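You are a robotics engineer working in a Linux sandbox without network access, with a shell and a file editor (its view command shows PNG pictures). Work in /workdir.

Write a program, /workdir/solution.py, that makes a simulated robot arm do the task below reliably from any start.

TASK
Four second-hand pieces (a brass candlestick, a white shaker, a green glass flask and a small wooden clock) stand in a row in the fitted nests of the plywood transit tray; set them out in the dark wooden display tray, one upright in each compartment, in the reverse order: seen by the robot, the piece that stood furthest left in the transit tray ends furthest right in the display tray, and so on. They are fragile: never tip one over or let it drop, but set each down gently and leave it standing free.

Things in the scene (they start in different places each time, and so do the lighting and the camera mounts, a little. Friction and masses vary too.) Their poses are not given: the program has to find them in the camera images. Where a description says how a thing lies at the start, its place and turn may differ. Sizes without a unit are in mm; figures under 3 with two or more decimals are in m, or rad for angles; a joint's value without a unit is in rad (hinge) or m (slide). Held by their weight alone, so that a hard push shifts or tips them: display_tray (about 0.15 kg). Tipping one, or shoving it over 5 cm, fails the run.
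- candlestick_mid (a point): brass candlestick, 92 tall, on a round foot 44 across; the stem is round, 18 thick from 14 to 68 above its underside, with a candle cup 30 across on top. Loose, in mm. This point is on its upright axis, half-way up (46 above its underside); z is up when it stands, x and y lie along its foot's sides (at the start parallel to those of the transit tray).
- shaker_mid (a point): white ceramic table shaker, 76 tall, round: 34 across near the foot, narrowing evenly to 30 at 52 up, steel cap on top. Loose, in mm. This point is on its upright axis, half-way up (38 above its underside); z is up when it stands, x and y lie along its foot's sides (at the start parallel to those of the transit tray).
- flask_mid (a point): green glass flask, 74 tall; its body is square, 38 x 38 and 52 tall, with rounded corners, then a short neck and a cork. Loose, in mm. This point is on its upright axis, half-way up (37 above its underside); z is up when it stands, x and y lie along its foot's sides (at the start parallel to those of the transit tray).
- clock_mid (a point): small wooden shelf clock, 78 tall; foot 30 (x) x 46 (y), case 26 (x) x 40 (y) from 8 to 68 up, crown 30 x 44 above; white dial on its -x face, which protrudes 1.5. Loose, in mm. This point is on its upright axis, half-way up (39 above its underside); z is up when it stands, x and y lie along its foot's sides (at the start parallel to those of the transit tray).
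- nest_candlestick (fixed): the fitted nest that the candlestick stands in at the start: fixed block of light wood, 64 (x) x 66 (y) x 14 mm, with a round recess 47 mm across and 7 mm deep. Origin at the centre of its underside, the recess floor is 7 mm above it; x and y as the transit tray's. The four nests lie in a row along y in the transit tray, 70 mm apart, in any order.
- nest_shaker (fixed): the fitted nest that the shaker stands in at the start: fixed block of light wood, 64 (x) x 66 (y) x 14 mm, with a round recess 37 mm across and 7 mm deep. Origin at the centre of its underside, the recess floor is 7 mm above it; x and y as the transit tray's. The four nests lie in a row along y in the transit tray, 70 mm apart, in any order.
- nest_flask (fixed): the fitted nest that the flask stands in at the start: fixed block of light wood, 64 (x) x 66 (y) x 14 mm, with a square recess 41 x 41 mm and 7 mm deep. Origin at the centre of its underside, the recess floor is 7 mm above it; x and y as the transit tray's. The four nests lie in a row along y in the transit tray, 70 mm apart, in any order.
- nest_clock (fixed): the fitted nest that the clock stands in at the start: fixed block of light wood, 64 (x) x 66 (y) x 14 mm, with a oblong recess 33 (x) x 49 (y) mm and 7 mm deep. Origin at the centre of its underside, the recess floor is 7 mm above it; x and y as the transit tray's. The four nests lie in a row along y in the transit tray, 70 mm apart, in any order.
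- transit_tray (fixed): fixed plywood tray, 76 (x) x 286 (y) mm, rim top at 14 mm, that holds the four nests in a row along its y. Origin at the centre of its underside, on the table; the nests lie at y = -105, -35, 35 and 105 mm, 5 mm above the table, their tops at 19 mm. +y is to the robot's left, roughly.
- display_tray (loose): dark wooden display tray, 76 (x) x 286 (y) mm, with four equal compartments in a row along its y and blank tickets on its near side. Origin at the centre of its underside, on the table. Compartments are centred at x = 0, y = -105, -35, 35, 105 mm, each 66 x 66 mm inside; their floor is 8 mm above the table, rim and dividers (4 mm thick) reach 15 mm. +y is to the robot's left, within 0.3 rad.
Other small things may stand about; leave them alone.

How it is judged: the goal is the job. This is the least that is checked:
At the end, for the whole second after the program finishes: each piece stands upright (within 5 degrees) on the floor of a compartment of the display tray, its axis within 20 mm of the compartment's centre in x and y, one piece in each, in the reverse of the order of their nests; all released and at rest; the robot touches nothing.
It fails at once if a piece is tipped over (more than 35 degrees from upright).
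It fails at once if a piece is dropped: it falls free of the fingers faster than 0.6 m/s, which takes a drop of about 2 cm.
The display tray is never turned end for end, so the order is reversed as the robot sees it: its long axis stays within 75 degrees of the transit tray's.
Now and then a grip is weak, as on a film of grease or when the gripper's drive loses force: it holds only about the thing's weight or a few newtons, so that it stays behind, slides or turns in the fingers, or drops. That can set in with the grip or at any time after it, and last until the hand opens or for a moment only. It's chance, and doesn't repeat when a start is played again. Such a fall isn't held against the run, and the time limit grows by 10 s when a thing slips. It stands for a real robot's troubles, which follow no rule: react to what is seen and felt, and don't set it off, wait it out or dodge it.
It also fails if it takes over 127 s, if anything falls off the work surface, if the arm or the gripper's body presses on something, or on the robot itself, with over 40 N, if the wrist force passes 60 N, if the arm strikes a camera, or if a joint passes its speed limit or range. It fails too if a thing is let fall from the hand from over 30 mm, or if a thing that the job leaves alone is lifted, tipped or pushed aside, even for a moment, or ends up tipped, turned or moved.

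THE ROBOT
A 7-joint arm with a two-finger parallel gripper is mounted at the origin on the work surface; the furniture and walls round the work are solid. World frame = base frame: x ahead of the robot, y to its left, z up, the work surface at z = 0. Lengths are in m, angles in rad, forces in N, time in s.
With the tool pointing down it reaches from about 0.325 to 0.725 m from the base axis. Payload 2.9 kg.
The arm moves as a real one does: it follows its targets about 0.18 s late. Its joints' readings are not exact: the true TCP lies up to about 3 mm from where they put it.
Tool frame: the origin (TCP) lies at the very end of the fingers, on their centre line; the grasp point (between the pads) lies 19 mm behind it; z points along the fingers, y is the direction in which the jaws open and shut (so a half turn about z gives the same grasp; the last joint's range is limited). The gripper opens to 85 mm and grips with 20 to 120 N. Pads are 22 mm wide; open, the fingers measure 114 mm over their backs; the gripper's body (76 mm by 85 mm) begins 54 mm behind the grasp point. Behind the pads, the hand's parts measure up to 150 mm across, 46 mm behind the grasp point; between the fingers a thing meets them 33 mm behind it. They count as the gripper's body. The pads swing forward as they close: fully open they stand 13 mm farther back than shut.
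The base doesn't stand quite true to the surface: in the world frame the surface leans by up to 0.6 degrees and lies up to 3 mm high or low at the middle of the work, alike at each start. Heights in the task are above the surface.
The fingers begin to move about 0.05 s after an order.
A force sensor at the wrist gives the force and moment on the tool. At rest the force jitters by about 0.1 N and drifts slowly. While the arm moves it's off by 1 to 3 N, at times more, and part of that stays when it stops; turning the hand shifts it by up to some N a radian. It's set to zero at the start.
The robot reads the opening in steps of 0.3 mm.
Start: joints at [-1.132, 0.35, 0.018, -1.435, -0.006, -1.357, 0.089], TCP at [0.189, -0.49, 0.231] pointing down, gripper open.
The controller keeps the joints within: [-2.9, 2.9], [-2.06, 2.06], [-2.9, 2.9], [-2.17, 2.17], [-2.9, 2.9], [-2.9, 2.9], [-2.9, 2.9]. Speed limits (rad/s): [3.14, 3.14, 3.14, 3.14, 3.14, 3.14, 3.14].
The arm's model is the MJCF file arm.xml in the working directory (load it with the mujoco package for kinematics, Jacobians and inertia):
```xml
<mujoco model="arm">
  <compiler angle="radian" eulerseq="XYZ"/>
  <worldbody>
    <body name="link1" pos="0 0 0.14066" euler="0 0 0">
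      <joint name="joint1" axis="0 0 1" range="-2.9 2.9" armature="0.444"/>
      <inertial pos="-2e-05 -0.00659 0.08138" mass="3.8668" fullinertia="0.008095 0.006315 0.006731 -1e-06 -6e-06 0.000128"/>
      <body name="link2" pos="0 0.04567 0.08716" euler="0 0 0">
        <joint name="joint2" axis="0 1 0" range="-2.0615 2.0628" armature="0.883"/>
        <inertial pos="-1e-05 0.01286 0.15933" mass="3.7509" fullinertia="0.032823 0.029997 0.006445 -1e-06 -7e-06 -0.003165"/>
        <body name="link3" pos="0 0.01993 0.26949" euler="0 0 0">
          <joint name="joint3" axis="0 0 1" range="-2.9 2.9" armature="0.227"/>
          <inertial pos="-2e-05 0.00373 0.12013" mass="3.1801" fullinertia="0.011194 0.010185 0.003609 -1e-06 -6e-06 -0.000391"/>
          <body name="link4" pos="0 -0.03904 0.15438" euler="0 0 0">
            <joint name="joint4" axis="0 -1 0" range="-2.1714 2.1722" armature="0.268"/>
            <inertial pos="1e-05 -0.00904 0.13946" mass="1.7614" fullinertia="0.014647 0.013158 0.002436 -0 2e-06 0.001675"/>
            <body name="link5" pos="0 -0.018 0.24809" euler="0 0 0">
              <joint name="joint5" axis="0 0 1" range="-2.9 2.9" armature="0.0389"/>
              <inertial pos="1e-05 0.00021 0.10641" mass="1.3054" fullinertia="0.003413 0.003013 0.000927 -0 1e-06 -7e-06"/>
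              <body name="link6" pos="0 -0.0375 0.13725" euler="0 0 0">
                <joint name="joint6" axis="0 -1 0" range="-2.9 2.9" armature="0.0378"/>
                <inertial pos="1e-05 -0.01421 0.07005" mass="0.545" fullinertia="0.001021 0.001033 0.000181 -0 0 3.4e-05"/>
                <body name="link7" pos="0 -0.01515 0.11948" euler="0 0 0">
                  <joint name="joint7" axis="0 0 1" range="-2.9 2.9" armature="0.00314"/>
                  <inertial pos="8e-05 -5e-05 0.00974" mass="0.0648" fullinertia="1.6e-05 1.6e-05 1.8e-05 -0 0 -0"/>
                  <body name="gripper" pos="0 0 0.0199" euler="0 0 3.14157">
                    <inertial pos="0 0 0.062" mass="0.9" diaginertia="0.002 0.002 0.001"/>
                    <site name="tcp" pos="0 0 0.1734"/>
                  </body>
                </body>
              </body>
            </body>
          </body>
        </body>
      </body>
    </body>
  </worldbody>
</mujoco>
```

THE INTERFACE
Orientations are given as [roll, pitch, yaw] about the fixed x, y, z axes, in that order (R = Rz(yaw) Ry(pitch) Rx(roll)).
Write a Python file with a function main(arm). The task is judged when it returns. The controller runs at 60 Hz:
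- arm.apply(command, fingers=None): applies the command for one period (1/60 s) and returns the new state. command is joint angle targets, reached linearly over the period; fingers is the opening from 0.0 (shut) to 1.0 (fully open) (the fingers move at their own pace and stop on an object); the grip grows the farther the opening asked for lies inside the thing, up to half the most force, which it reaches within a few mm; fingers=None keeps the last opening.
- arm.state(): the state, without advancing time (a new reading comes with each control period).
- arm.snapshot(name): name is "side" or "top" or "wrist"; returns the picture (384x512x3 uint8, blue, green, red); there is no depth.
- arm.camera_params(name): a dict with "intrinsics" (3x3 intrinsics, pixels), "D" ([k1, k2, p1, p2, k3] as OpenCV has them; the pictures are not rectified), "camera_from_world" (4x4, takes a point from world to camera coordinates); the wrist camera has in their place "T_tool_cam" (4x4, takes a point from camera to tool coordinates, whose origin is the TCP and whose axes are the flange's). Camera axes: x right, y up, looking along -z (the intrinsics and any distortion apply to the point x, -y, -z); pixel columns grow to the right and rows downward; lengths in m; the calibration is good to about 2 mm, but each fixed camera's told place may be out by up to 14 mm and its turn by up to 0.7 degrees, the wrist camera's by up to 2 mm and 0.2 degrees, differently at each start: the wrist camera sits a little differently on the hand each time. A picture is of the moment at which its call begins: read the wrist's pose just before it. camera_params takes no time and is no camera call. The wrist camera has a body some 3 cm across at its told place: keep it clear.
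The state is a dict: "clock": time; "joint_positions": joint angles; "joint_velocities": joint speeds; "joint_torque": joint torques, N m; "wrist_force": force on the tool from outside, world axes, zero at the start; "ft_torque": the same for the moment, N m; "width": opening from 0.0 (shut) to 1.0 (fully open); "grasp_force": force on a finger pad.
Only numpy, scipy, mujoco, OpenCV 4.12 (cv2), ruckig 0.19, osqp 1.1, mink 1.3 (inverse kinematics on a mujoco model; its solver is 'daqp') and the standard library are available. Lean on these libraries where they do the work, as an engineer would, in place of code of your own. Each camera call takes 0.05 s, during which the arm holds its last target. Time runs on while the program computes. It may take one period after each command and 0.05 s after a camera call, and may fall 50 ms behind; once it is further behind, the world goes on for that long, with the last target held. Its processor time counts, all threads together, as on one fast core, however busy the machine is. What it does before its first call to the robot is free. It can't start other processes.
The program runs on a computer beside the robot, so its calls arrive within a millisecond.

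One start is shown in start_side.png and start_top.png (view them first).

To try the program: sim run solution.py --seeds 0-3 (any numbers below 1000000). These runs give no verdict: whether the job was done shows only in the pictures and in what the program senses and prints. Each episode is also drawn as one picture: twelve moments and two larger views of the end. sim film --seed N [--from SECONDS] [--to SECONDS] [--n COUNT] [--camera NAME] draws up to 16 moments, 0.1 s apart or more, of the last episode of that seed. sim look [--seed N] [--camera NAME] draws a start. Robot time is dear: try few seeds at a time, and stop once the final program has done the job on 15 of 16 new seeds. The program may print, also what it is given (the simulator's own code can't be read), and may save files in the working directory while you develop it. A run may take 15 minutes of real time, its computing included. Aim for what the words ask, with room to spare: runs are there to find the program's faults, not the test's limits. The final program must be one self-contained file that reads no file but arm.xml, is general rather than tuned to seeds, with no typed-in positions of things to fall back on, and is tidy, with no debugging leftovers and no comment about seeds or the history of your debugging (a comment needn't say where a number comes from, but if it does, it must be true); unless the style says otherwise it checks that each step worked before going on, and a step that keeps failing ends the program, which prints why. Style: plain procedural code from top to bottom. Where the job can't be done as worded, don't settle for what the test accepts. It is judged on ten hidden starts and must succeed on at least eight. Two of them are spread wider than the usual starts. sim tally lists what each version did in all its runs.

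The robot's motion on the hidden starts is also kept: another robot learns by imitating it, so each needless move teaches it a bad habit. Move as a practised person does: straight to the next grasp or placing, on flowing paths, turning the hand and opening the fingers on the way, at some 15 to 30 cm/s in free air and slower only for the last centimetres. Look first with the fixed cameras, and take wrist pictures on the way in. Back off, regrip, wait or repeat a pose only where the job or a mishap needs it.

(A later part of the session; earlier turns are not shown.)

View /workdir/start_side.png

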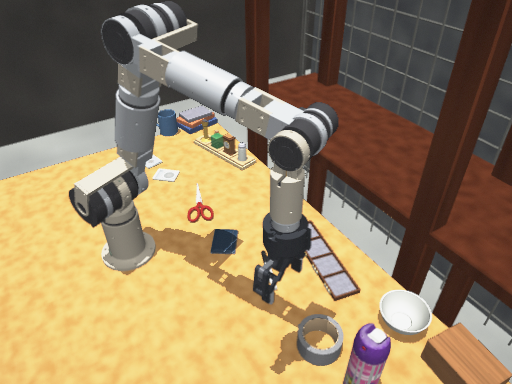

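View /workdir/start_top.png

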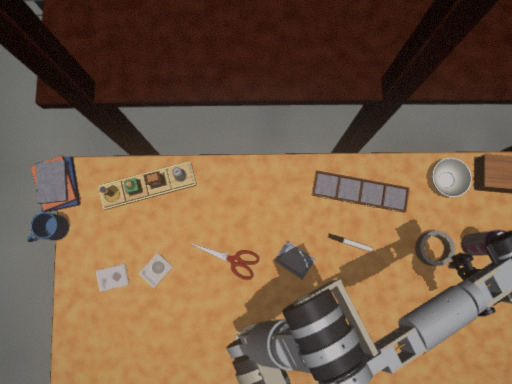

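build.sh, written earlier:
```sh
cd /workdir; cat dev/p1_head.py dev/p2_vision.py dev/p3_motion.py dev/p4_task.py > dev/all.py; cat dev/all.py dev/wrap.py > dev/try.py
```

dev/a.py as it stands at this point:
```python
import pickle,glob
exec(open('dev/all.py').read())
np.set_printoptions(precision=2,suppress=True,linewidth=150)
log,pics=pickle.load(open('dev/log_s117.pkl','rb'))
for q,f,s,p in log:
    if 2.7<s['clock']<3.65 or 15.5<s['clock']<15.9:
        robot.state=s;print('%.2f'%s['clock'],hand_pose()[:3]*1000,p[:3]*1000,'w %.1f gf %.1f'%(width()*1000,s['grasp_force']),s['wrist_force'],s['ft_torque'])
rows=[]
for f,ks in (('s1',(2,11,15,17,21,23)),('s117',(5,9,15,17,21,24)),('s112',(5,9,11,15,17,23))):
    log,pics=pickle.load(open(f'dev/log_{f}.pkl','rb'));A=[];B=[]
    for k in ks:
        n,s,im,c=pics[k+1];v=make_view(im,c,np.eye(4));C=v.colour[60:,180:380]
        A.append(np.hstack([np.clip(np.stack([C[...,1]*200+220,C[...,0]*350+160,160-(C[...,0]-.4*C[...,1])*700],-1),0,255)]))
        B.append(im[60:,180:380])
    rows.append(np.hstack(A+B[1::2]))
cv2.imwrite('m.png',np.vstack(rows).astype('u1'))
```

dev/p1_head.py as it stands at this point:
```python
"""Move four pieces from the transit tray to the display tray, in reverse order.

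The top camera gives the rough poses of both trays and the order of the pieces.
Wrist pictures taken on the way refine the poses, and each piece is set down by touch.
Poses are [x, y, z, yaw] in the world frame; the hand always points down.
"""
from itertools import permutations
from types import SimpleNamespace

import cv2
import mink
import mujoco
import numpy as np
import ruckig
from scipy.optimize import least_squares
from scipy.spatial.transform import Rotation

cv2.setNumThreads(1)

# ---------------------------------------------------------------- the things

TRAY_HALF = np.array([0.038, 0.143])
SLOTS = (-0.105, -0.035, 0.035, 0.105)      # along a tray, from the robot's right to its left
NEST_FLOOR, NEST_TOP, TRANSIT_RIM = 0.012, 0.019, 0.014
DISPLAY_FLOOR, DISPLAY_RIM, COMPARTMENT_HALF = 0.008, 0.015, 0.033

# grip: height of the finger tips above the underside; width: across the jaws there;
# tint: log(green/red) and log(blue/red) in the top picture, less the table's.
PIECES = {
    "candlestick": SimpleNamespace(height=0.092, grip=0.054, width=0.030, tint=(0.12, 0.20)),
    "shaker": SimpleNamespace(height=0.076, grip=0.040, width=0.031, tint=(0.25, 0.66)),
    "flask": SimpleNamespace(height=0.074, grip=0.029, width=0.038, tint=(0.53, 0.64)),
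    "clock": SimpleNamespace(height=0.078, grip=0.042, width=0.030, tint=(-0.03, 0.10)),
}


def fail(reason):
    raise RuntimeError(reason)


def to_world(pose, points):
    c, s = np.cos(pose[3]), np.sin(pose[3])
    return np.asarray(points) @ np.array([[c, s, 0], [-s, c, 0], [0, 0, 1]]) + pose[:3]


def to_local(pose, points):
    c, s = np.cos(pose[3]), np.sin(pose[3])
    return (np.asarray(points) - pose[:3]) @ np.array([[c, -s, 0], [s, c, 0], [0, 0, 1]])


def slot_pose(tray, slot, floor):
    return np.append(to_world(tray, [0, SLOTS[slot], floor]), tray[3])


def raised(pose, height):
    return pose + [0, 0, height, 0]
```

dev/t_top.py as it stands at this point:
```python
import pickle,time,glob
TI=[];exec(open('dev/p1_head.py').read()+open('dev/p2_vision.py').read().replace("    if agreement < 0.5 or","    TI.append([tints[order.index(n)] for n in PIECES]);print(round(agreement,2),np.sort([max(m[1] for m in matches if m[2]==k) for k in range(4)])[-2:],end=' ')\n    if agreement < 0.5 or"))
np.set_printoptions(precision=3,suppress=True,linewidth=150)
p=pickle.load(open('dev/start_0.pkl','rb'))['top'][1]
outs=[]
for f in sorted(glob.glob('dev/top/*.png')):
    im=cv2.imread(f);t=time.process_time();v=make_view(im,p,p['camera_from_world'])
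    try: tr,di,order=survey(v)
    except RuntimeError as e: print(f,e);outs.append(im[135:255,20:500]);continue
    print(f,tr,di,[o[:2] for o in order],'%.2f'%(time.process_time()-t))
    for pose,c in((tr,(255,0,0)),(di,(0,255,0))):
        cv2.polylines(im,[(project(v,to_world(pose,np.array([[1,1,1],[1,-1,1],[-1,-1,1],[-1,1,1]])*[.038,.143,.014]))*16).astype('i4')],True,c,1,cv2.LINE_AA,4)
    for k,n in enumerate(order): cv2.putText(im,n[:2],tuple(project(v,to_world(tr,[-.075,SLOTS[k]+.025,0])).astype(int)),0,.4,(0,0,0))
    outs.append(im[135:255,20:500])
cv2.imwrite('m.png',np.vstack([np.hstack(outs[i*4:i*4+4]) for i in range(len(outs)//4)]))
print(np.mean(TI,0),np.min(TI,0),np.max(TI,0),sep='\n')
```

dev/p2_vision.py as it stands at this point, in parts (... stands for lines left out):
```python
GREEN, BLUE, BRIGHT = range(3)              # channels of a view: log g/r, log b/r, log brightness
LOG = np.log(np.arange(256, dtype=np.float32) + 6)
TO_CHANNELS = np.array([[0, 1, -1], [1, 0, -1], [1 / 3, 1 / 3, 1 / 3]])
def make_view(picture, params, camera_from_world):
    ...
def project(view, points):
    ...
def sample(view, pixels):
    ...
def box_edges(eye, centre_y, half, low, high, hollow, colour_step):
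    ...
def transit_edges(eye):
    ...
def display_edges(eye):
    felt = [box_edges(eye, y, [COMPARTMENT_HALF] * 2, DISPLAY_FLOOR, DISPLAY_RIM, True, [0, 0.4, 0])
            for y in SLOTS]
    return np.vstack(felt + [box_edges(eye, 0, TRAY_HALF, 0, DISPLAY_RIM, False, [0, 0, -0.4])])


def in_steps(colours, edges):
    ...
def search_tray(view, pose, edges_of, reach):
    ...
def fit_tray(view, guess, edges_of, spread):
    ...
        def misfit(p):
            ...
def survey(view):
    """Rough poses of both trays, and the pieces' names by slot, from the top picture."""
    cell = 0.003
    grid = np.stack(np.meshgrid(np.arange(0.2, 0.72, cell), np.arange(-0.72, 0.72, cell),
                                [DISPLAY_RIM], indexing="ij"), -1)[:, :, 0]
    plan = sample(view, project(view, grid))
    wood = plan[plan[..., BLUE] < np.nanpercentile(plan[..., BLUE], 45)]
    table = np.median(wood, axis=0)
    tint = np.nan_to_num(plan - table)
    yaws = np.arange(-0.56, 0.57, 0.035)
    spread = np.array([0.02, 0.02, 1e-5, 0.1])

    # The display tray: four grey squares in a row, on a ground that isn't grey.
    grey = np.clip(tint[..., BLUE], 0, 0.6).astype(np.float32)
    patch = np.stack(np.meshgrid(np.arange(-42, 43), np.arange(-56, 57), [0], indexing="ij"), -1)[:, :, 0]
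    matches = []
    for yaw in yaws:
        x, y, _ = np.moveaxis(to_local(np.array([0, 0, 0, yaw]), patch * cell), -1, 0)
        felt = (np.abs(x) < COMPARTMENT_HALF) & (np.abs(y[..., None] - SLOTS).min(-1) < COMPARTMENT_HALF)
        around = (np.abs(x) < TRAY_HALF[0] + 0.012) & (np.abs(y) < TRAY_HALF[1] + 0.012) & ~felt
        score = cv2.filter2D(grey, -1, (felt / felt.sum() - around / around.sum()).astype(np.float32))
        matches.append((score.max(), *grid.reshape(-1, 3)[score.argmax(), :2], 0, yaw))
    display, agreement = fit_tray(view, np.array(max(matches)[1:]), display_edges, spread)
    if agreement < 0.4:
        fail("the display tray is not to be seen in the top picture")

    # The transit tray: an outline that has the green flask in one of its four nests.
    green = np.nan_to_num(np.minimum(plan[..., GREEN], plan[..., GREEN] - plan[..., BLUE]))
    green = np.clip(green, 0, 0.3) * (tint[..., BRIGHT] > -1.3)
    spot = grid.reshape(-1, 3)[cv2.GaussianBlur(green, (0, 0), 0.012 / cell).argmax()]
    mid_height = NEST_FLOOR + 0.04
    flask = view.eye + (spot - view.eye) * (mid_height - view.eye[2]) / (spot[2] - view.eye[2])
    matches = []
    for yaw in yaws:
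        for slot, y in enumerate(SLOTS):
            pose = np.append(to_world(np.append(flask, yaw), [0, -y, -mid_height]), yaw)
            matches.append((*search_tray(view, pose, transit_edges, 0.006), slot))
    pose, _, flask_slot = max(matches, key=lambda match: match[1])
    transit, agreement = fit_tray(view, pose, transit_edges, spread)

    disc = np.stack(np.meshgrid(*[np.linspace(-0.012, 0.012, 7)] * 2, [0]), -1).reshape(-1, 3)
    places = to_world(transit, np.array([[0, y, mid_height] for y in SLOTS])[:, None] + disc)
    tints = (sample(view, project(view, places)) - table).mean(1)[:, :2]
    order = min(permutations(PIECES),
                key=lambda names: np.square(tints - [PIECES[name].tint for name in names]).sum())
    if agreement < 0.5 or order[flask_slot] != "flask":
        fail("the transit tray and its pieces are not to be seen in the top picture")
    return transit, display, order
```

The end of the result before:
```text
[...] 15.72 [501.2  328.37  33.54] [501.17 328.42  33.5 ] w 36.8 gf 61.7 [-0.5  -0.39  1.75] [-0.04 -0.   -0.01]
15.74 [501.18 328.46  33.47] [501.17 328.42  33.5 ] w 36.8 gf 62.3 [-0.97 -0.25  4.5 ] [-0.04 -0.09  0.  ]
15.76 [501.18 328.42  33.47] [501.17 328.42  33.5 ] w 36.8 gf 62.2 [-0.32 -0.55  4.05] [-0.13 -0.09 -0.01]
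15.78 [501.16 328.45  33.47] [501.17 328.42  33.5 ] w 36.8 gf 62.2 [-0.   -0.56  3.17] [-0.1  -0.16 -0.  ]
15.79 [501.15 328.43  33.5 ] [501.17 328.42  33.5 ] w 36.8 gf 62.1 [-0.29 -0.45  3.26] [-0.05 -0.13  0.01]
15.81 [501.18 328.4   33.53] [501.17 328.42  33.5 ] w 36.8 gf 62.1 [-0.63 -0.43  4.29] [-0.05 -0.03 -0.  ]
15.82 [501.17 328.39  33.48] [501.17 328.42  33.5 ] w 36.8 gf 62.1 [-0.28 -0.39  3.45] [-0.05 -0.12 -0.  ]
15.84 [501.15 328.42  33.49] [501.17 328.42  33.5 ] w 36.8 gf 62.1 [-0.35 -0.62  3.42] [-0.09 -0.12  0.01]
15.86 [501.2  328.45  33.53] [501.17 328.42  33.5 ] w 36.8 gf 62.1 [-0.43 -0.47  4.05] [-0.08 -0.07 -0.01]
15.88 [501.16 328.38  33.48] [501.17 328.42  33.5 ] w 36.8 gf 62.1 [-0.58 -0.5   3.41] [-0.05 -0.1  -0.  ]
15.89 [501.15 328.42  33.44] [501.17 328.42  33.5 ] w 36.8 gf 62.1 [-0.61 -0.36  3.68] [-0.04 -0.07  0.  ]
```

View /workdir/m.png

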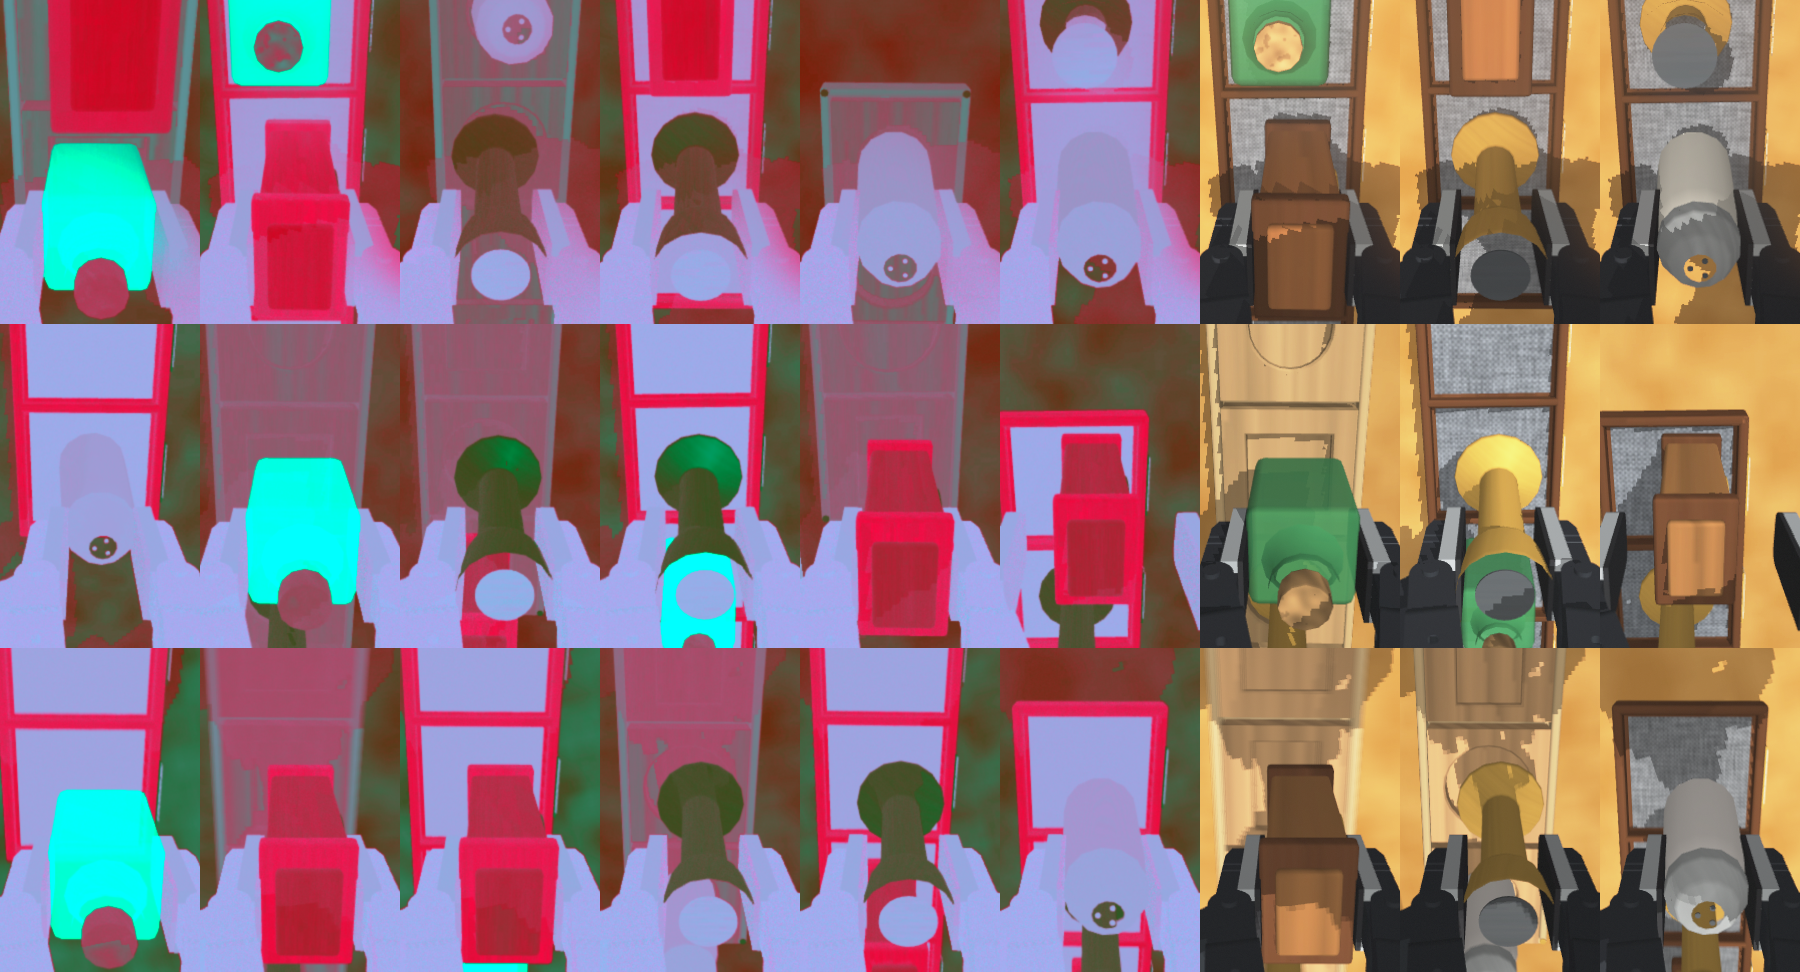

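```bash
cd /workdir; cat > dev/a.py <<'E'
import pickle,glob
exec(open('dev/all.py').read())
np.set_printoptions(precision=4,suppress=True,linewidth=150)
U=[];Q=[];
for f in ('s1','s111','s112','s113','s110'):
    log,pics=pickle.load(open(f'dev/log_{f}.pkl','rb'))
    t=np.array([l[2]['clock'] for l in log]);u=np.array([l[0] for l in log]);q=np.array([l[2]['joint_positions'] for l in log]);v=np.array([l[2]['joint_velocities'] for l in log])
    F=np.array([np.abs(l[2]['wrist_force']).max() for l in log])
    from scipy.signal import savgol_filter as sg
    T=np.arange(t[0],t[-1],1/60);I=lambda y:np.stack([np.interp(T,t,c) for c in y.T],1)
    u,q=I(u),I(q);v=sg(q,9,3,deriv=1,delta=1/60,axis=0);a=sg(q,13,3,deriv=2,delta=1/60,axis=0)
    out=[]
    for j in range(7):
        ok=(np.abs(v[:,j])>.01)&(np.interp(T,t,F)<3)
        if ok.sum()<50: out.append([0]*4);continue
        A=np.c_[v[:,j],a[:,j],np.sign(v[:,j])][ok];c=np.linalg.lstsq(A,(u-q)[ok,j],rcond=None)[0];out.append([*c,np.std(A@c-(u-q)[ok,j])])
    print(f);print(np.array(out).T)
E
python dev/a.py
cat > dev/b.py <<'E'
import pickle,glob
exec(open('dev/all.py').read())
np.set_printoptions(precision=2,suppress=True,linewidth=170)
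O={'s1':('flask','clock','candlestick','shaker'),'s111':('flask','shaker','clock','candlestick'),'s112':('flask','clock','candlestick','shaker'),'s113':('shaker','flask','clock','candlestick'),'s117':('shaker','flask','candlestick','clock')}
S={'flask':[(280,230),(245,275),(281,350)],'clock':[(278,210),(280,275),(280,330)],'candlestick':[(255,200),(278,250),(281,335)],'shaker':[(278,220),(280,295),(260,320)]}
for nm in S:
  print(nm)
  for f,o in O.items():
    log,pics=pickle.load(open(f'dev/log_{f}.pkl','rb'))
    for k in (3,5):
        n,s,im,c=pics[1+k+6*o.index(nm)];C=make_view(im,c,np.eye(4)).colour
        print(f,*[C[y-2:y+3,x-2:x+3].mean((0,1)) for x,y in S[nm]],'table',np.median(C[:200,:100].reshape(-1,3),0),'finger',np.median(C[360:,130:200].reshape(-1,3),0),'bg',C[100:110,260:290].mean((0,1)))
log,pics=pickle.load(open('dev/log_s110.pkl','rb'))
C=make_view(pics[7][2],pics[7][3],np.eye(4)).colour;print(C[150,180:205].T);print(C[150,335:365].T)
E
python dev/b.py
```

```text
s1
[[ 0.1663  0.1687  0.1628  0.1697  0.1206  0.1635  0.1599]
 [ 0.0103  0.0109  0.0088  0.0096  0.0038  0.0077  0.009 ]
 [-0.002   0.003  -0.0007  0.003   0.0008  0.0017 -0.0003]
 [ 0.0054  0.0025  0.008   0.0045  0.0056  0.0049  0.0035]]
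s111
[[ 0.1671  0.1727  0.1626  0.17    0.173   0.1617  0.1585]
 [ 0.01    0.011   0.0088  0.0098  0.0085  0.0077  0.0089]
 [-0.0009  0.0026 -0.0007  0.0031 -0.0007  0.0022  0.0009]
 [ 0.0066  0.0028  0.0086  0.0044  0.0055  0.0059  0.0044]]
s112
[[ 0.172   0.1706 -0.0025  0.1686 -0.1069  0.1595  0.1574]
 [ 0.0108  0.0111  0.0058  0.0102  0.0063  0.0076  0.0092]
 [-0.003   0.0029  0.0045  0.0034  0.0054  0.0024  0.001 ]
 [ 0.0063  0.0024  0.0057  0.0039  0.0045  0.0058  0.0039]]
s113
[[ 0.1661  0.1659  0.0277  0.1661 -0.0211  0.1631  0.16  ]
 [ 0.0111  0.011   0.0077  0.0096  0.0028  0.0076  0.0092]
 [-0.0011  0.0036  0.0034  0.0033  0.0028  0.0019  0.0001]
 [ 0.0058  0.0027  0.0069  0.0041  0.003   0.0059  0.0037]]
s110
[[ 0.164   0.1713  0.0236  0.1736 -0.0015  0.164   0.1578]
 [ 0.0112  0.0107  0.0075  0.01    0.0045  0.0076  0.0094]
 [-0.0012  0.0019  0.0029  0.0022  0.0021  0.0019 -0.0013]
 [ 0.0058  0.003   0.0067  0.004   0.0035  0.0049  0.0045]]
flask
s1 [ 0.34 -0.06  4.33] [0.57 0.09 4.69] [-0.29 -0.67  4.72] table [-0.29 -0.91  5.06] finger [0.03 0.08 3.79] bg [-0.4  -0.85  4.73]
s1 [0.47 0.11 4.31] [0.61 0.14 4.66] [-0.29 -0.67  4.74] table [-0.27 -0.89  5.09] finger [0.03 0.08 3.83] bg [-0.28 -0.9   5.08]
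s111 [ 0.23 -0.2   4.5 ] [ 0.43 -0.04  4.7 ] [-0.26 -0.65  4.86] table [-0.01 -0.11  5.09] finger [-0.02 -0.03  3.93] bg [-0.28 -0.89  5.07]
s111 [0.38 0.08 4.52] [0.49 0.03 4.7 ] [-0.28 -0.7   4.95] table [-0.23 -0.84  5.14] finger [-0.02 -0.04  4.03] bg [-0.01 -0.01  5.2 ]
s112 [ 0.29 -0.09  4.43] [0.48 0.07 4.91] [-0.27 -0.65  4.8 ] table [-0.28 -0.77  4.79] finger [0.04 0.1  4.28] bg [-0.3  -0.87  4.76]
s112 [0.44 0.16 4.48] [ 0.44 -0.01  5.04] [-0.27 -0.65  4.92] table [-0.17 -0.78  5.2 ] finger [0.03 0.1  4.07] bg [0.01 0.02 4.82]
s113 [ 0.34 -0.01  4.15] [0.57 0.17 4.79] [-0.23 -0.59  4.67] table [-0.23 -0.83  5.13] finger [0.06 0.11 3.89] bg [-0.13 -0.46  5.11]
s113 [0.44 0.19 4.25] [0.54 0.14 4.93] [-0.23 -0.59  4.82] table [-0.13 -0.74  5.24] finger [0.06 0.11 4.04] bg [0.03 0.11 4.98]
s117 [0.51 0.09 4.47] [0.6  0.14 4.68] [-0.25 -0.64  4.94] table [ 0.01 -0.04  5.07] finger [0.03 0.1  3.94] bg [-0.19 -0.54  5.14]
s117 [0.58 0.2  4.63] [0.64 0.18 4.82] [-0.22 -0.62  5.13] table [ 0.02 -0.04  5.3 ] finger [0.03 0.1  4.12] bg [0.03 0.07 5.13]
clock
s1 [-0.36 -0.77  4.41] [-0.39 -0.73  4.24] [-0.38 -0.81  4.39] table [-0.29 -0.92  5.06] finger [0.03 0.08 3.86] bg [-0.22 -0.65  4.92]
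s1 [-0.36 -0.73  4.52] [-0.41 -0.77  4.48] [-0.38 -0.82  4.5 ] table [-0.23 -0.86  5.15] finger [0.03 0.08 4.2 ] bg [-0.05 -0.46  5.1 ]
s111 [-0.35 -0.79  4.59] [-0.36 -0.71  4.24] [-0.36 -0.81  4.58] table [-0.29 -0.89  5.04] finger [-0.02 -0.02  3.94] bg [-0.19 -0.59  5.19]
s111 [-0.33 -0.7   4.68] [-0.35 -0.69  4.35] [-0.36 -0.82  4.7 ] table [-0.02 -0.11  5.24] finger [-0.   -0.    4.06] bg [-0.01 -0.01  5.25]
s112 [-0.32 -0.74  4.33] [-0.38 -0.71  4.23] [-0.37 -0.87  4.98] table [ 0.01 -0.05  5.16] finger [0.05 0.1  3.95] bg [-0.24 -0.57  4.85]
s112 [-0.33 -0.74  4.43] [-0.38 -0.7   4.34] [-0.33 -0.84  5.07] table [-0.18 -0.8   5.19] finger [0.03 0.1  4.05] bg [0.01 0.02 4.8 ]
s113 [-0.3  -0.72  4.17] [-0.39 -0.7   4.17] [-0.33 -0.78  4.5 ] table [-0.23 -0.84  5.13] finger [0.06 0.12 3.93] bg [-0.15 -0.47  4.89]
s113 [-0.3  -0.7   4.29] [-0.39 -0.7   4.29] [-0.34 -0.78  4.62] table [-0.13 -0.74  5.24] finger [0.06 0.12 4.05] bg [0.03 0.1  4.88]
s117 [-0.33 -0.77  4.52] [-0.41 -0.75  4.43] [-0.35 -0.83  4.84] table [ 0.02 -0.04  5.11] finger [0.04 0.1  3.96] bg [-0.19 -0.54  5.14]
s117 [-0.33 -0.77  4.6 ] [-0.4  -0.75  4.51] [-0.35 -0.84  4.92] table [ 0.02 -0.04  5.2 ] finger [0.04 0.11 4.04] bg [-0.25 -0.85  5.11]
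candlestick
s1 [-0.28 -0.97  4.98] [-0.25 -0.81  4.35] [0.03 0.05 4.2 ] table [-0.31 -0.94  5.01] finger [0.03 0.09 3.81] bg [-0.05 -0.11  5.04]
s1 [-0.23 -0.91  5.09] [-0.27 -0.86  4.6 ] [0.03 0.06 4.32] table [-0.26 -0.89  5.11] finger [0.03 0.08 4.2 ] bg [-0.42 -0.89  4.96]
s111 [-0.24 -0.91  4.81] [-0.24 -0.9   4.65] [-0.08 -0.15  4.35] table [-0.3 -0.9  5. ] finger [-0.    0.01  3.91] bg [-0.21 -0.6   5.11]
s111 [-0.23 -0.89  5.02] [-0.24 -0.88  4.79] [-0.04 -0.06  4.47] table [-0.01 -0.11  5.25] finger [0.   0.   4.06] bg [-0.32 -0.87  4.85]
s112 [-0.24 -0.92  4.85] [-0.22 -0.83  4.44] [0.03 0.04 4.69] table [ 0.01 -0.05  5.11] finger [0.05 0.1  3.88] bg [-0.24 -0.57  4.79]
s112 [-0.23 -0.89  4.85] [-0.22 -0.83  4.55] [0.03 0.04 4.78] table [-0.21 -0.81  5.16] finger [0.03 0.1  3.98] bg [0.01 0.02 4.73]
s113 [-0.19 -0.85  4.71] [-0.18 -0.77  4.32] [0.01 0.08 4.36] table [-0.25 -0.86  5.09] finger [0.06 0.12 3.87] bg [-0.16 -0.49  4.84]
s113 [-0.19 -0.86  4.81] [-0.18 -0.76  4.41] [0.01 0.08 4.46] table [-0.19 -0.79  5.18] finger [0.06 0.12 3.97] bg [-0.28 -0.84  4.81]
s117 [-0.23 -0.95  5.02] [-0.24 -0.92  4.77] [0.05 0.06 4.51] table [ 0.02 -0.04  5.06] finger [0.03 0.1  3.92] bg [-0.2  -0.55  5.09]
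s117 [-0.15 -0.87  5.16] [-0.24 -0.93  4.95] [0.04 0.05 4.6 ] table [ 0.02 -0.04  5.26] finger [0.04 0.11 4.09] bg [0.03 0.07 5.11]
shaker
s1 [-0.04 -0.12  4.97] [ 0.   -0.01  4.68] [ 0.   -0.01  4.67] table [-0.32 -0.94  4.99] finger [0.03 0.08 3.81] bg [-0.34 -0.99  4.96]
s1 [-0.03 -0.1   5.12] [ 0.   -0.01  4.8 ] [ 0.   -0.01  4.79] table [-0.27 -0.91  5.09] finger [0.03 0.08 4.13] bg [-0.    0.    4.82]
s111 [-0.07 -0.17  5.09] [-0.02 -0.05  4.96] [-0.03 -0.06  4.83] table [-0.01 -0.11  5.03] finger [-0.01 -0.01  3.88] bg [-0.23 -0.62  4.98]
s111 [-0.06 -0.15  5.2 ] [-0.02 -0.04  5.06] [-0.02 -0.05  4.92] table [-0.02 -0.11  5.15] finger [0.02 0.02 3.97] bg [-0.01 -0.01  5.15]
s112 [-0.03 -0.06  4.92] [ 0.01 -0.    4.91] [0.01 0.   5.2 ] table [ 0.01 -0.05  5.11] finger [0.05 0.1  3.89] bg [-0.24 -0.57  4.82]
s112 [-0.03 -0.06  5.  ] [ 0.01 -0.    4.99] [0.01 0.   5.28] table [-0.24 -0.85  5.13] finger [0.03 0.1  3.96] bg [-0.29 -0.86  4.8 ]
s113 [-0.02 -0.06  4.83] [0.02 0.05 4.81] [0.02 0.05 4.92] table [-0.24 -0.85  5.12] finger [0.05 0.12 3.9 ] bg [-0.26 -0.79  4.81]
s113 [-0.02 -0.06  4.94] [0.02 0.05 4.93] [0.02 0.05 5.04] table [-0.15 -0.75  5.22] finger [0.06 0.12 4.02] bg [0.03 0.1  4.85]
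s117 [-0.02 -0.06  5.34] [0.22 0.04 4.79] [0.51 0.08 4.45] table [ 0.01 -0.04  5.05] finger [0.03 0.1  3.93] bg [-0.26 -0.84  5.07]
s117 [-0.01 -0.03  5.46] [-0.08 -0.28  5.19] [-0.22 -0.83  5.14] table [ 0.02 -0.04  5.24] finger [0.04 0.11 4.07] bg [0.03 0.07 5.1 ]
[[-0.29 -0.29 -0.29 -0.3  -0.3  -0.3  -0.3  -0.3  -0.31 -0.36 -0.4  -0.41 -0.41 -0.42 -0.41 -0.41 -0.42 -0.4  -0.38 -0.32 -0.31 -0.36 -0.38 -0.36 -0.32]
 [-0.94 -0.94 -0.94 -0.94 -0.94 -0.96 -0.97 -0.97 -0.95 -0.87 -0.76 -0.74 -0.75 -0.75 -0.73 -0.73 -0.75 -0.73 -0.68 -0.59 -0.55 -0.61 -0.65 -0.64 -0.58]
 [ 5.05  5.05  5.05  5.05  5.04  5.03  5.03  5.03  4.97  4.69  4.49  4.46  4.46  4.45  4.45  4.43  4.39  4.31  4.18  3.95  3.87  4.    4.13  4.17  4.31]]
[[-0.39 -0.37 -0.36 -0.39 -0.41 -0.42 -0.42 -0.42 -0.41 -0.42 -0.42 -0.4  -0.36 -0.25 -0.16 -0.09 -0.16 -0.27 -0.29 -0.28 -0.26 -0.23 -0.22 -0.22 -0.22 -0.21 -0.21
  -0.21 -0.21 -0.21]
 [-0.73 -0.67 -0.65 -0.7  -0.74 -0.76 -0.75 -0.75 -0.75 -0.74 -0.75 -0.74 -0.76 -0.86 -0.75 -0.34 -0.4  -0.75 -0.84 -0.84 -0.85 -0.83 -0.82 -0.81 -0.8  -0.8  -0.8
  -0.8  -0.79 -0.78]
 [ 4.28  4.1   4.04  4.22  4.38  4.44  4.46  4.45  4.44  4.44  4.42  4.36  4.41  4.85  5.13  5.32  5.16  4.83  4.75  4.81  5.02  5.13  5.14  5.15  5.15  5.16  5.16
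   5.16  5.16  5.17]]
```

```bash
cd /workdir; cat > dev/p1_head.py <<'E'
"""Move four pieces from the transit tray to the display tray, in reverse order.

The top camera gives the rough poses of both trays and the order of the pieces; wrist pictures
taken on the way refine them. Each piece is carried low, round those still standing, and set
down by touch. One that slips is set down, or found where it fell, and gripped afresh.

A pose is [x, y, z, yaw] in the world frame. The hand always points down.
"""
from itertools import permutations
from types import SimpleNamespace

import cv2
import mink
import mujoco
import numpy as np
import ruckig
from scipy.optimize import least_squares
from scipy.sparse.csgraph import dijkstra
from scipy.spatial.transform import Rotation

cv2.setNumThreads(1)


# ---------------------------------------------------------------- the things

TRAY_HALF = np.array([0.038, 0.143])
SLOTS = (-0.105, -0.035, 0.035, 0.105)      # along a tray, from the robot's right to its left
NEST_FLOOR, NEST_TOP, TRANSIT_RIM = 0.012, 0.019, 0.014
DISPLAY_FLOOR, DISPLAY_RIM, FELT_HALF = 0.008, 0.015, 0.032

# Hues in wrist pictures, as log(green / red) and log(blue / red).
GLASS, CORK, WALNUT = (0.25, 0.05), (-0.26, -0.65), (-0.36, -0.76)
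BRASS, GREY = (-0.22, -0.88), (0.0, -0.03)


def disc(across, z):
    """The rim of a level disc; sizes in mm."""
    angles = np.linspace(0, 2 * np.pi, 20, endpoint=False)
    return np.column_stack([across / 2 * np.cos(angles), across / 2 * np.sin(angles), [z] * 20]) / 1000


def block(x, y, low, high, corner=0):
    """The vertices of an upright block with rounded corners; sizes in mm."""
    return np.vstack([disc(2 * corner, z)[::2] + [i * (x / 2 - corner) / 1000, j * (y / 2 - corner) / 1000, 0]
                      for z in (low, high) for i in (-1, 1) for j in (-1, 1)])


def cone(*discs):
    return np.vstack([disc(across, z) for across, z in discs])


# grip: height of the finger tips above the underside; width: of the piece between the jaws;
# tint: its hue in the top picture less the table's; parts: convex shapes, from the bottom up.
PIECES = {
    "candlestick": SimpleNamespace(
        grip=0.054, width=0.030, square=False, tint=(0.12, 0.20),
        parts=[(cone((44, 0), (44, 5)), BRASS), (cone((18, 5), (18, 68)), BRASS), (disc(15, 91), GREY)]),
    "shaker": SimpleNamespace(
        grip=0.038, width=0.031, square=False, tint=(0.25, 0.66),
        parts=[(cone((34, 2), (30, 52), (30, 62), (22, 72), (10, 76)), GREY)]),
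    "flask": SimpleNamespace(
        grip=0.029, width=0.038, square=True, tint=(0.53, 0.64),
        parts=[(block(38, 38, 0, 52, corner=4), GLASS), (cone((15, 66), (15, 74)), CORK)]),
    "clock": SimpleNamespace(
        grip=0.042, width=0.030, square=True, tint=(-0.03, 0.10),
        parts=[(block(30, 46, 0, 8), WALNUT), (block(26, 40, 8, 68), WALNUT), (block(30, 44, 68, 78), WALNUT)]),
}


def to_world(pose, points):
    c, s = np.cos(pose[3]), np.sin(pose[3])
    return np.asarray(points) @ np.array([[c, s, 0], [-s, c, 0], [0, 0, 1]]) + pose[:3]


def to_local(pose, points):
    c, s = np.cos(pose[3]), np.sin(pose[3])
    return (np.asarray(points) - pose[:3]) @ np.array([[c, -s, 0], [s, c, 0], [0, 0, 1]])


def shifted(pose, offset):
    """The pose moved along its own axes."""
    return np.append(to_world(pose, offset), pose[3])


def at_height(pose, z):
    return np.array([pose[0], pose[1], z, pose[3]])


def apart(a, b):
    return np.linalg.norm(a[:2] - b[:2])


def square_grid(reach, pitch):
    """Level offsets out to reach in x and y."""
    steps = np.arange(-round(reach / pitch), round(reach / pitch) + 1) * pitch
    return np.stack(np.meshgrid(steps, steps, [0]), -1).reshape(-1, 3)

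E
python - <<'E'
s=open('dev/p2_vision.py').read()
s=s.replace("[COMPARTMENT_HALF] * 2, DISPLAY_FLOOR, DISPLAY_RIM, True, [0, 0.4, 0])","[FELT_HALF] * 2, DISPLAY_FLOOR, DISPLAY_RIM, True, [0, 0.4, 0])").replace("COMPARTMENT_HALF","FELT_HALF")
s=s.replace("disc = np.stack(np.meshgrid(*[np.linspace(-0.012, 0.012, 7)] * 2, [0]), -1).reshape(-1, 3)\n    places = to_world(transit, np.array([[0, y, mid_height] for y in SLOTS])[:, None] + disc)","places = to_world(transit, np.array([[[0, y, mid_height]] for y in SLOTS]) + square_grid(0.012, 0.004))").replace('fail("','raise RuntimeError("')
s+='''
def outline(view, name, place):
    """Points just inside and just outside a piece's outline, in its own frame, and the hue inside.
    place takes points from the piece's frame to the world."""
    axes = place(np.eye(3)) - place(np.zeros(3))
    eye = axes @ (view.eye - place(np.zeros(3)))
    parts = PIECES[name].parts
    pixels = [project(view, place(vertices)).astype(np.float32) for vertices, _ in parts]
    hulls = [cv2.convexHull(p, returnPoints=False)[:, 0] for p in pixels]
    rows = []
    for i, (vertices, hue) in enumerate(parts):
        ring = vertices[np.append(hulls[i], hulls[i][0])]
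        length = np.append(0, np.linalg.norm(np.diff(pixels[i][np.append(hulls[i], hulls[i][0])], axis=0), axis=1).cumsum())
        marks = np.linspace(0, length[-1], 32, endpoint=False) + 0.5
        points = np.column_stack([np.interp(marks, length, axis) for axis in ring.T])
        side = np.diff(ring, axis=0)[np.searchsorted(length, marks) - 1]
        outward = np.cross(side, points - eye)
        outward /= np.linalg.norm(outward, axis=1, keepdims=True)
        outward *= 0.0015 * np.sign(((points - vertices.mean(0)) * outward).sum(1, keepdims=True))
        covers = [pixels[j][hulls[j]] for j in range(len(parts)) if j > i or (j < i and parts[j][1] == hue)]
        for point, gap, pixel in zip(points, outward, project(view, place(points + outward))):
            if all(cv2.pointPolygonTest(cover, pixel, False) < 0 for cover in covers):
                rows.append((point - gap, point + gap, (*hue, 0)))
    return np.moveaxis(np.array(rows), 1, 0)


def outline_match(view, inside, outside, hues):
    """For each candidate placing (points, candidates, xyz), the share of the outline
    that has the piece's hue inside and another outside."""
    inner, outer = (sample(view, project(view, points))[..., :2] for points in (inside, outside))
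    inner[..., GREEN], outer[..., GREEN] = (np.minimum(c[..., GREEN], GLASS[0]) for c in (inner, outer))
    weights = np.float32([4, 1])
    likeness = np.exp(-np.square(inner - hues[:, None, :2]) @ weights / 0.25 ** 2)
    contrast = np.sqrt(np.square(inner - outer) @ weights)
    return np.nan_to_num(likeness * np.clip((contrast - 0.03) / 0.1, 0, 1)).mean(0)


def best_of(candidates, scores):
    """The middle of the best-scoring candidates, and their score."""
    weights = np.clip(scores - 0.9 * scores.max(), 0, None) + 1e-12
    return weights @ candidates / weights.sum(), scores.max()


def match_piece(view, name, pose, shifts):
    inside, outside, hues = outline(view, name, lambda points: to_world(pose, points))
    return outline_match(view, to_world(pose, inside)[:, None] + shifts, to_world(pose, outside)[:, None] + shifts, hues)
'''
open('dev/p2_vision.py','w').write(s)
E
sh dev/build.sh
cat > dev/b.py <<'E'
import pickle,glob,time
exec(open('dev/all.py').read())
np.set_printoptions(precision=1,suppress=True,linewidth=170)
O={'s1':('flask','clock','candlestick','shaker'),'s111':('flask','shaker','clock','candlestick'),'s112':('flask','clock','candlestick','shaker'),'s113':('shaker','flask','clock','candlestick'),'s117':('shaker','flask','candlestick','clock')}
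def V(p):
    n,s,im,c=p;robot.state=s;v=make_view(im,c,np.linalg.inv(tool_frame()@c['T_tool_cam']));v.hand=hand_pose();return v
G={'candlestick':.054,'shaker':.04,'flask':.029,'clock':.042}
rows=[]
for nm in PIECES:
  print(nm);ims=[]
  for f,o in O.items():
    log,pics=pickle.load(open(f'dev/log_{f}.pkl','rb'))
    b=1+6*o.index(nm);g=shifted(V(pics[b+2]).hand,[0,0,-G[nm]]);pl=None
    for k in (1,2,4,5,6):
        v=V(pics[b+k]);t=time.process_time()
        p=g if k==1 else shifted(v.hand,[0,0,-G[nm]])
        if k==6:
            robot.state=[l[2] for l in log if l[2]['clock']<pics[b+k][1]['clock'] and l[2]['grasp_force']>10][-1];p=shifted(hand_pose(),[0,0,-G[nm]])
        sh=square_grid(.009,.001);sc=match_piece(v,nm,p,sh);d,s=best_of(sh,sc);dt=time.process_time()-t
        print(f if k==1 else '',d[:2]*1000,'%.2f'%s,end=' |')
        if f in('s1','s112') and k in(1,2,4,6):
            p=p+np.append(d,0);i,ou,_=outline(v,nm,lambda x:to_world(p,x));im=cv2.resize(pics[b+k][2],None,fx=1.5,fy=1.5)
            for u in project(v,to_world(p,(i+ou)/2)): cv2.circle(im,tuple(((u*1.5+.25)*16).astype(int)),24,(255,0,0),-1,cv2.LINE_AA,4)
            ims.append(im[170:,300:530])
    print('%.3f'%dt)
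  rows.append(np.hstack(ims))
cv2.imwrite('m.png',np.vstack(rows))
E
OMP_NUM_THREADS=1 python dev/b.py
```

View /workdir/m.png

```text
candlestick
s1 [0.1 0.9] 0.66 | [0.9 1.1] 0.65 | [1. 2.] 0.67 | [0.5 0.8] 0.49 | [0.3 1.2] 0.47 |0.007
s111 [-1.5  3.2] 0.57 | [-2.1  3. ] 0.62 | [-1.6  2.3] 0.53 | [-1.7  2.7] 0.54 | [-1.5  2.9] 0.56 |0.007
s112 [-0.4  1. ] 0.79 | [-1.6  1.1] 0.66 | [-1.4  2.3] 0.46 | [-1.6  1.6] 0.66 | [-1.   2.2] 0.64 |0.007
s113 [0.1 2.4] 0.70 | [-0.3  3.1] 0.62 | [-0.7  1.4] 0.44 | [-1.3  2.8] 0.60 | [-1.2  2.8] 0.56 |0.007
s117 [-1.  -0.4] 0.67 | [-0.7 -0.1] 0.66 | [-1. -1.] 0.51 | [-0.5 -0.3] 0.52 | [-1.2 -0.6] 0.51 |0.007
shaker
s1 [ 0.1 -0.2] 0.75 | [1.8 0.7] 0.74 | [1.6 0.9] 0.71 | [1.5 0.9] 0.64 | [1.7 0.5] 0.75 |0.004
s111 [-0.1 -1.5] 0.60 | [ 0.1 -0.7] 0.60 | [ 0. -1.] 0.57 | [ 0.2 -0.9] 0.58 | [ 0.  -0.8] 0.65 |0.004
s112 [-1.  -1.6] 0.91 | [-1.1  0.3] 0.76 | [-1.5  0.3] 0.69 | [-1.7 -0. ] 0.67 | [-1.   0.6] 0.71 |0.003
s113 [0.6 1.1] 0.93 | [0. 2.] 0.76 | [-0.   0.9] 0.67 | [-0.2  1.3] 0.75 | [-0.5  1.2] 0.93 |0.004
s117 [1.3 2.5] 0.94 | [-0.3  3.1] 0.72 | [ 0.5 -9. ] 0.40 | [ 1.  -5.1] 0.28 | [ 1.  -4.9] 0.29 |0.004
flask
s1 [0.7 0.9] 0.69 | [1.5 2.5] 0.78 | [0.5 3.1] 0.83 | [0.5 3.1] 0.93 | [0.9 3.2] 0.94 |0.006
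s111 [0.6 2.2] 0.58 | [-0.5  1.6] 0.70 | [-0.4  1.7] 0.77 | [-0.4  2.1] 0.84 | [-0.6  1.9] 0.83 |0.006
s112 [0.2 2.5] 0.80 | [-0.6  3. ] 0.89 | [-0.4  2.7] 0.88 | [-0.3  2.7] 0.85 | [-0.2  4.7] 0.79 |0.006
s113 [0.5 0.8] 0.77 | [0.5 1.7] 0.74 | [-0.2  0.7] 0.71 | [0.3 0.5] 0.74 | [-0.1  0.4] 0.74 |0.006
s117 [-0.6 -1.1] 0.89 | [ 0.3 -0.6] 0.84 | [ 0.5 -1.1] 0.81 | [ 0.4 -1.4] 0.82 | [-0.4 -1.9] 0.81 |0.006
clock
s1 [0.4 1.6] 0.75 | [1.3 2.8] 0.62 | [1.  2.8] 0.64 | [-0.1  3.8] 0.57 | [0. 3.] 0.61 |0.006
s111 [-0.4  1.2] 0.79 | [-0.8  2.4] 0.75 | [-0.2  1.2] 0.62 | [-0.5  3.4] 0.60 | [-0.2  0.9] 0.57 |0.005
s112 [-0.1  0.4] 0.74 | [-1.   0.5] 0.74 | [-0.8 -0.5] 0.70 | [-0.8  0.5] 0.70 | [-1.  1.] 0.64 |0.004
s113 [0.9 2.9] 0.69 | [1.  3.9] 0.67 | [ 0.  -0.1] 0.68 | [0.  3.2] 0.67 | [0.  1.9] 0.65 |0.004
s117 [-0.9 -1. ] 0.75 | [ 0.  -0.1] 0.71 | [-0.  -1.4] 0.67 | [ 0.  -0.2] 0.73 | [-1.  -1.3] 0.78 |0.004
```

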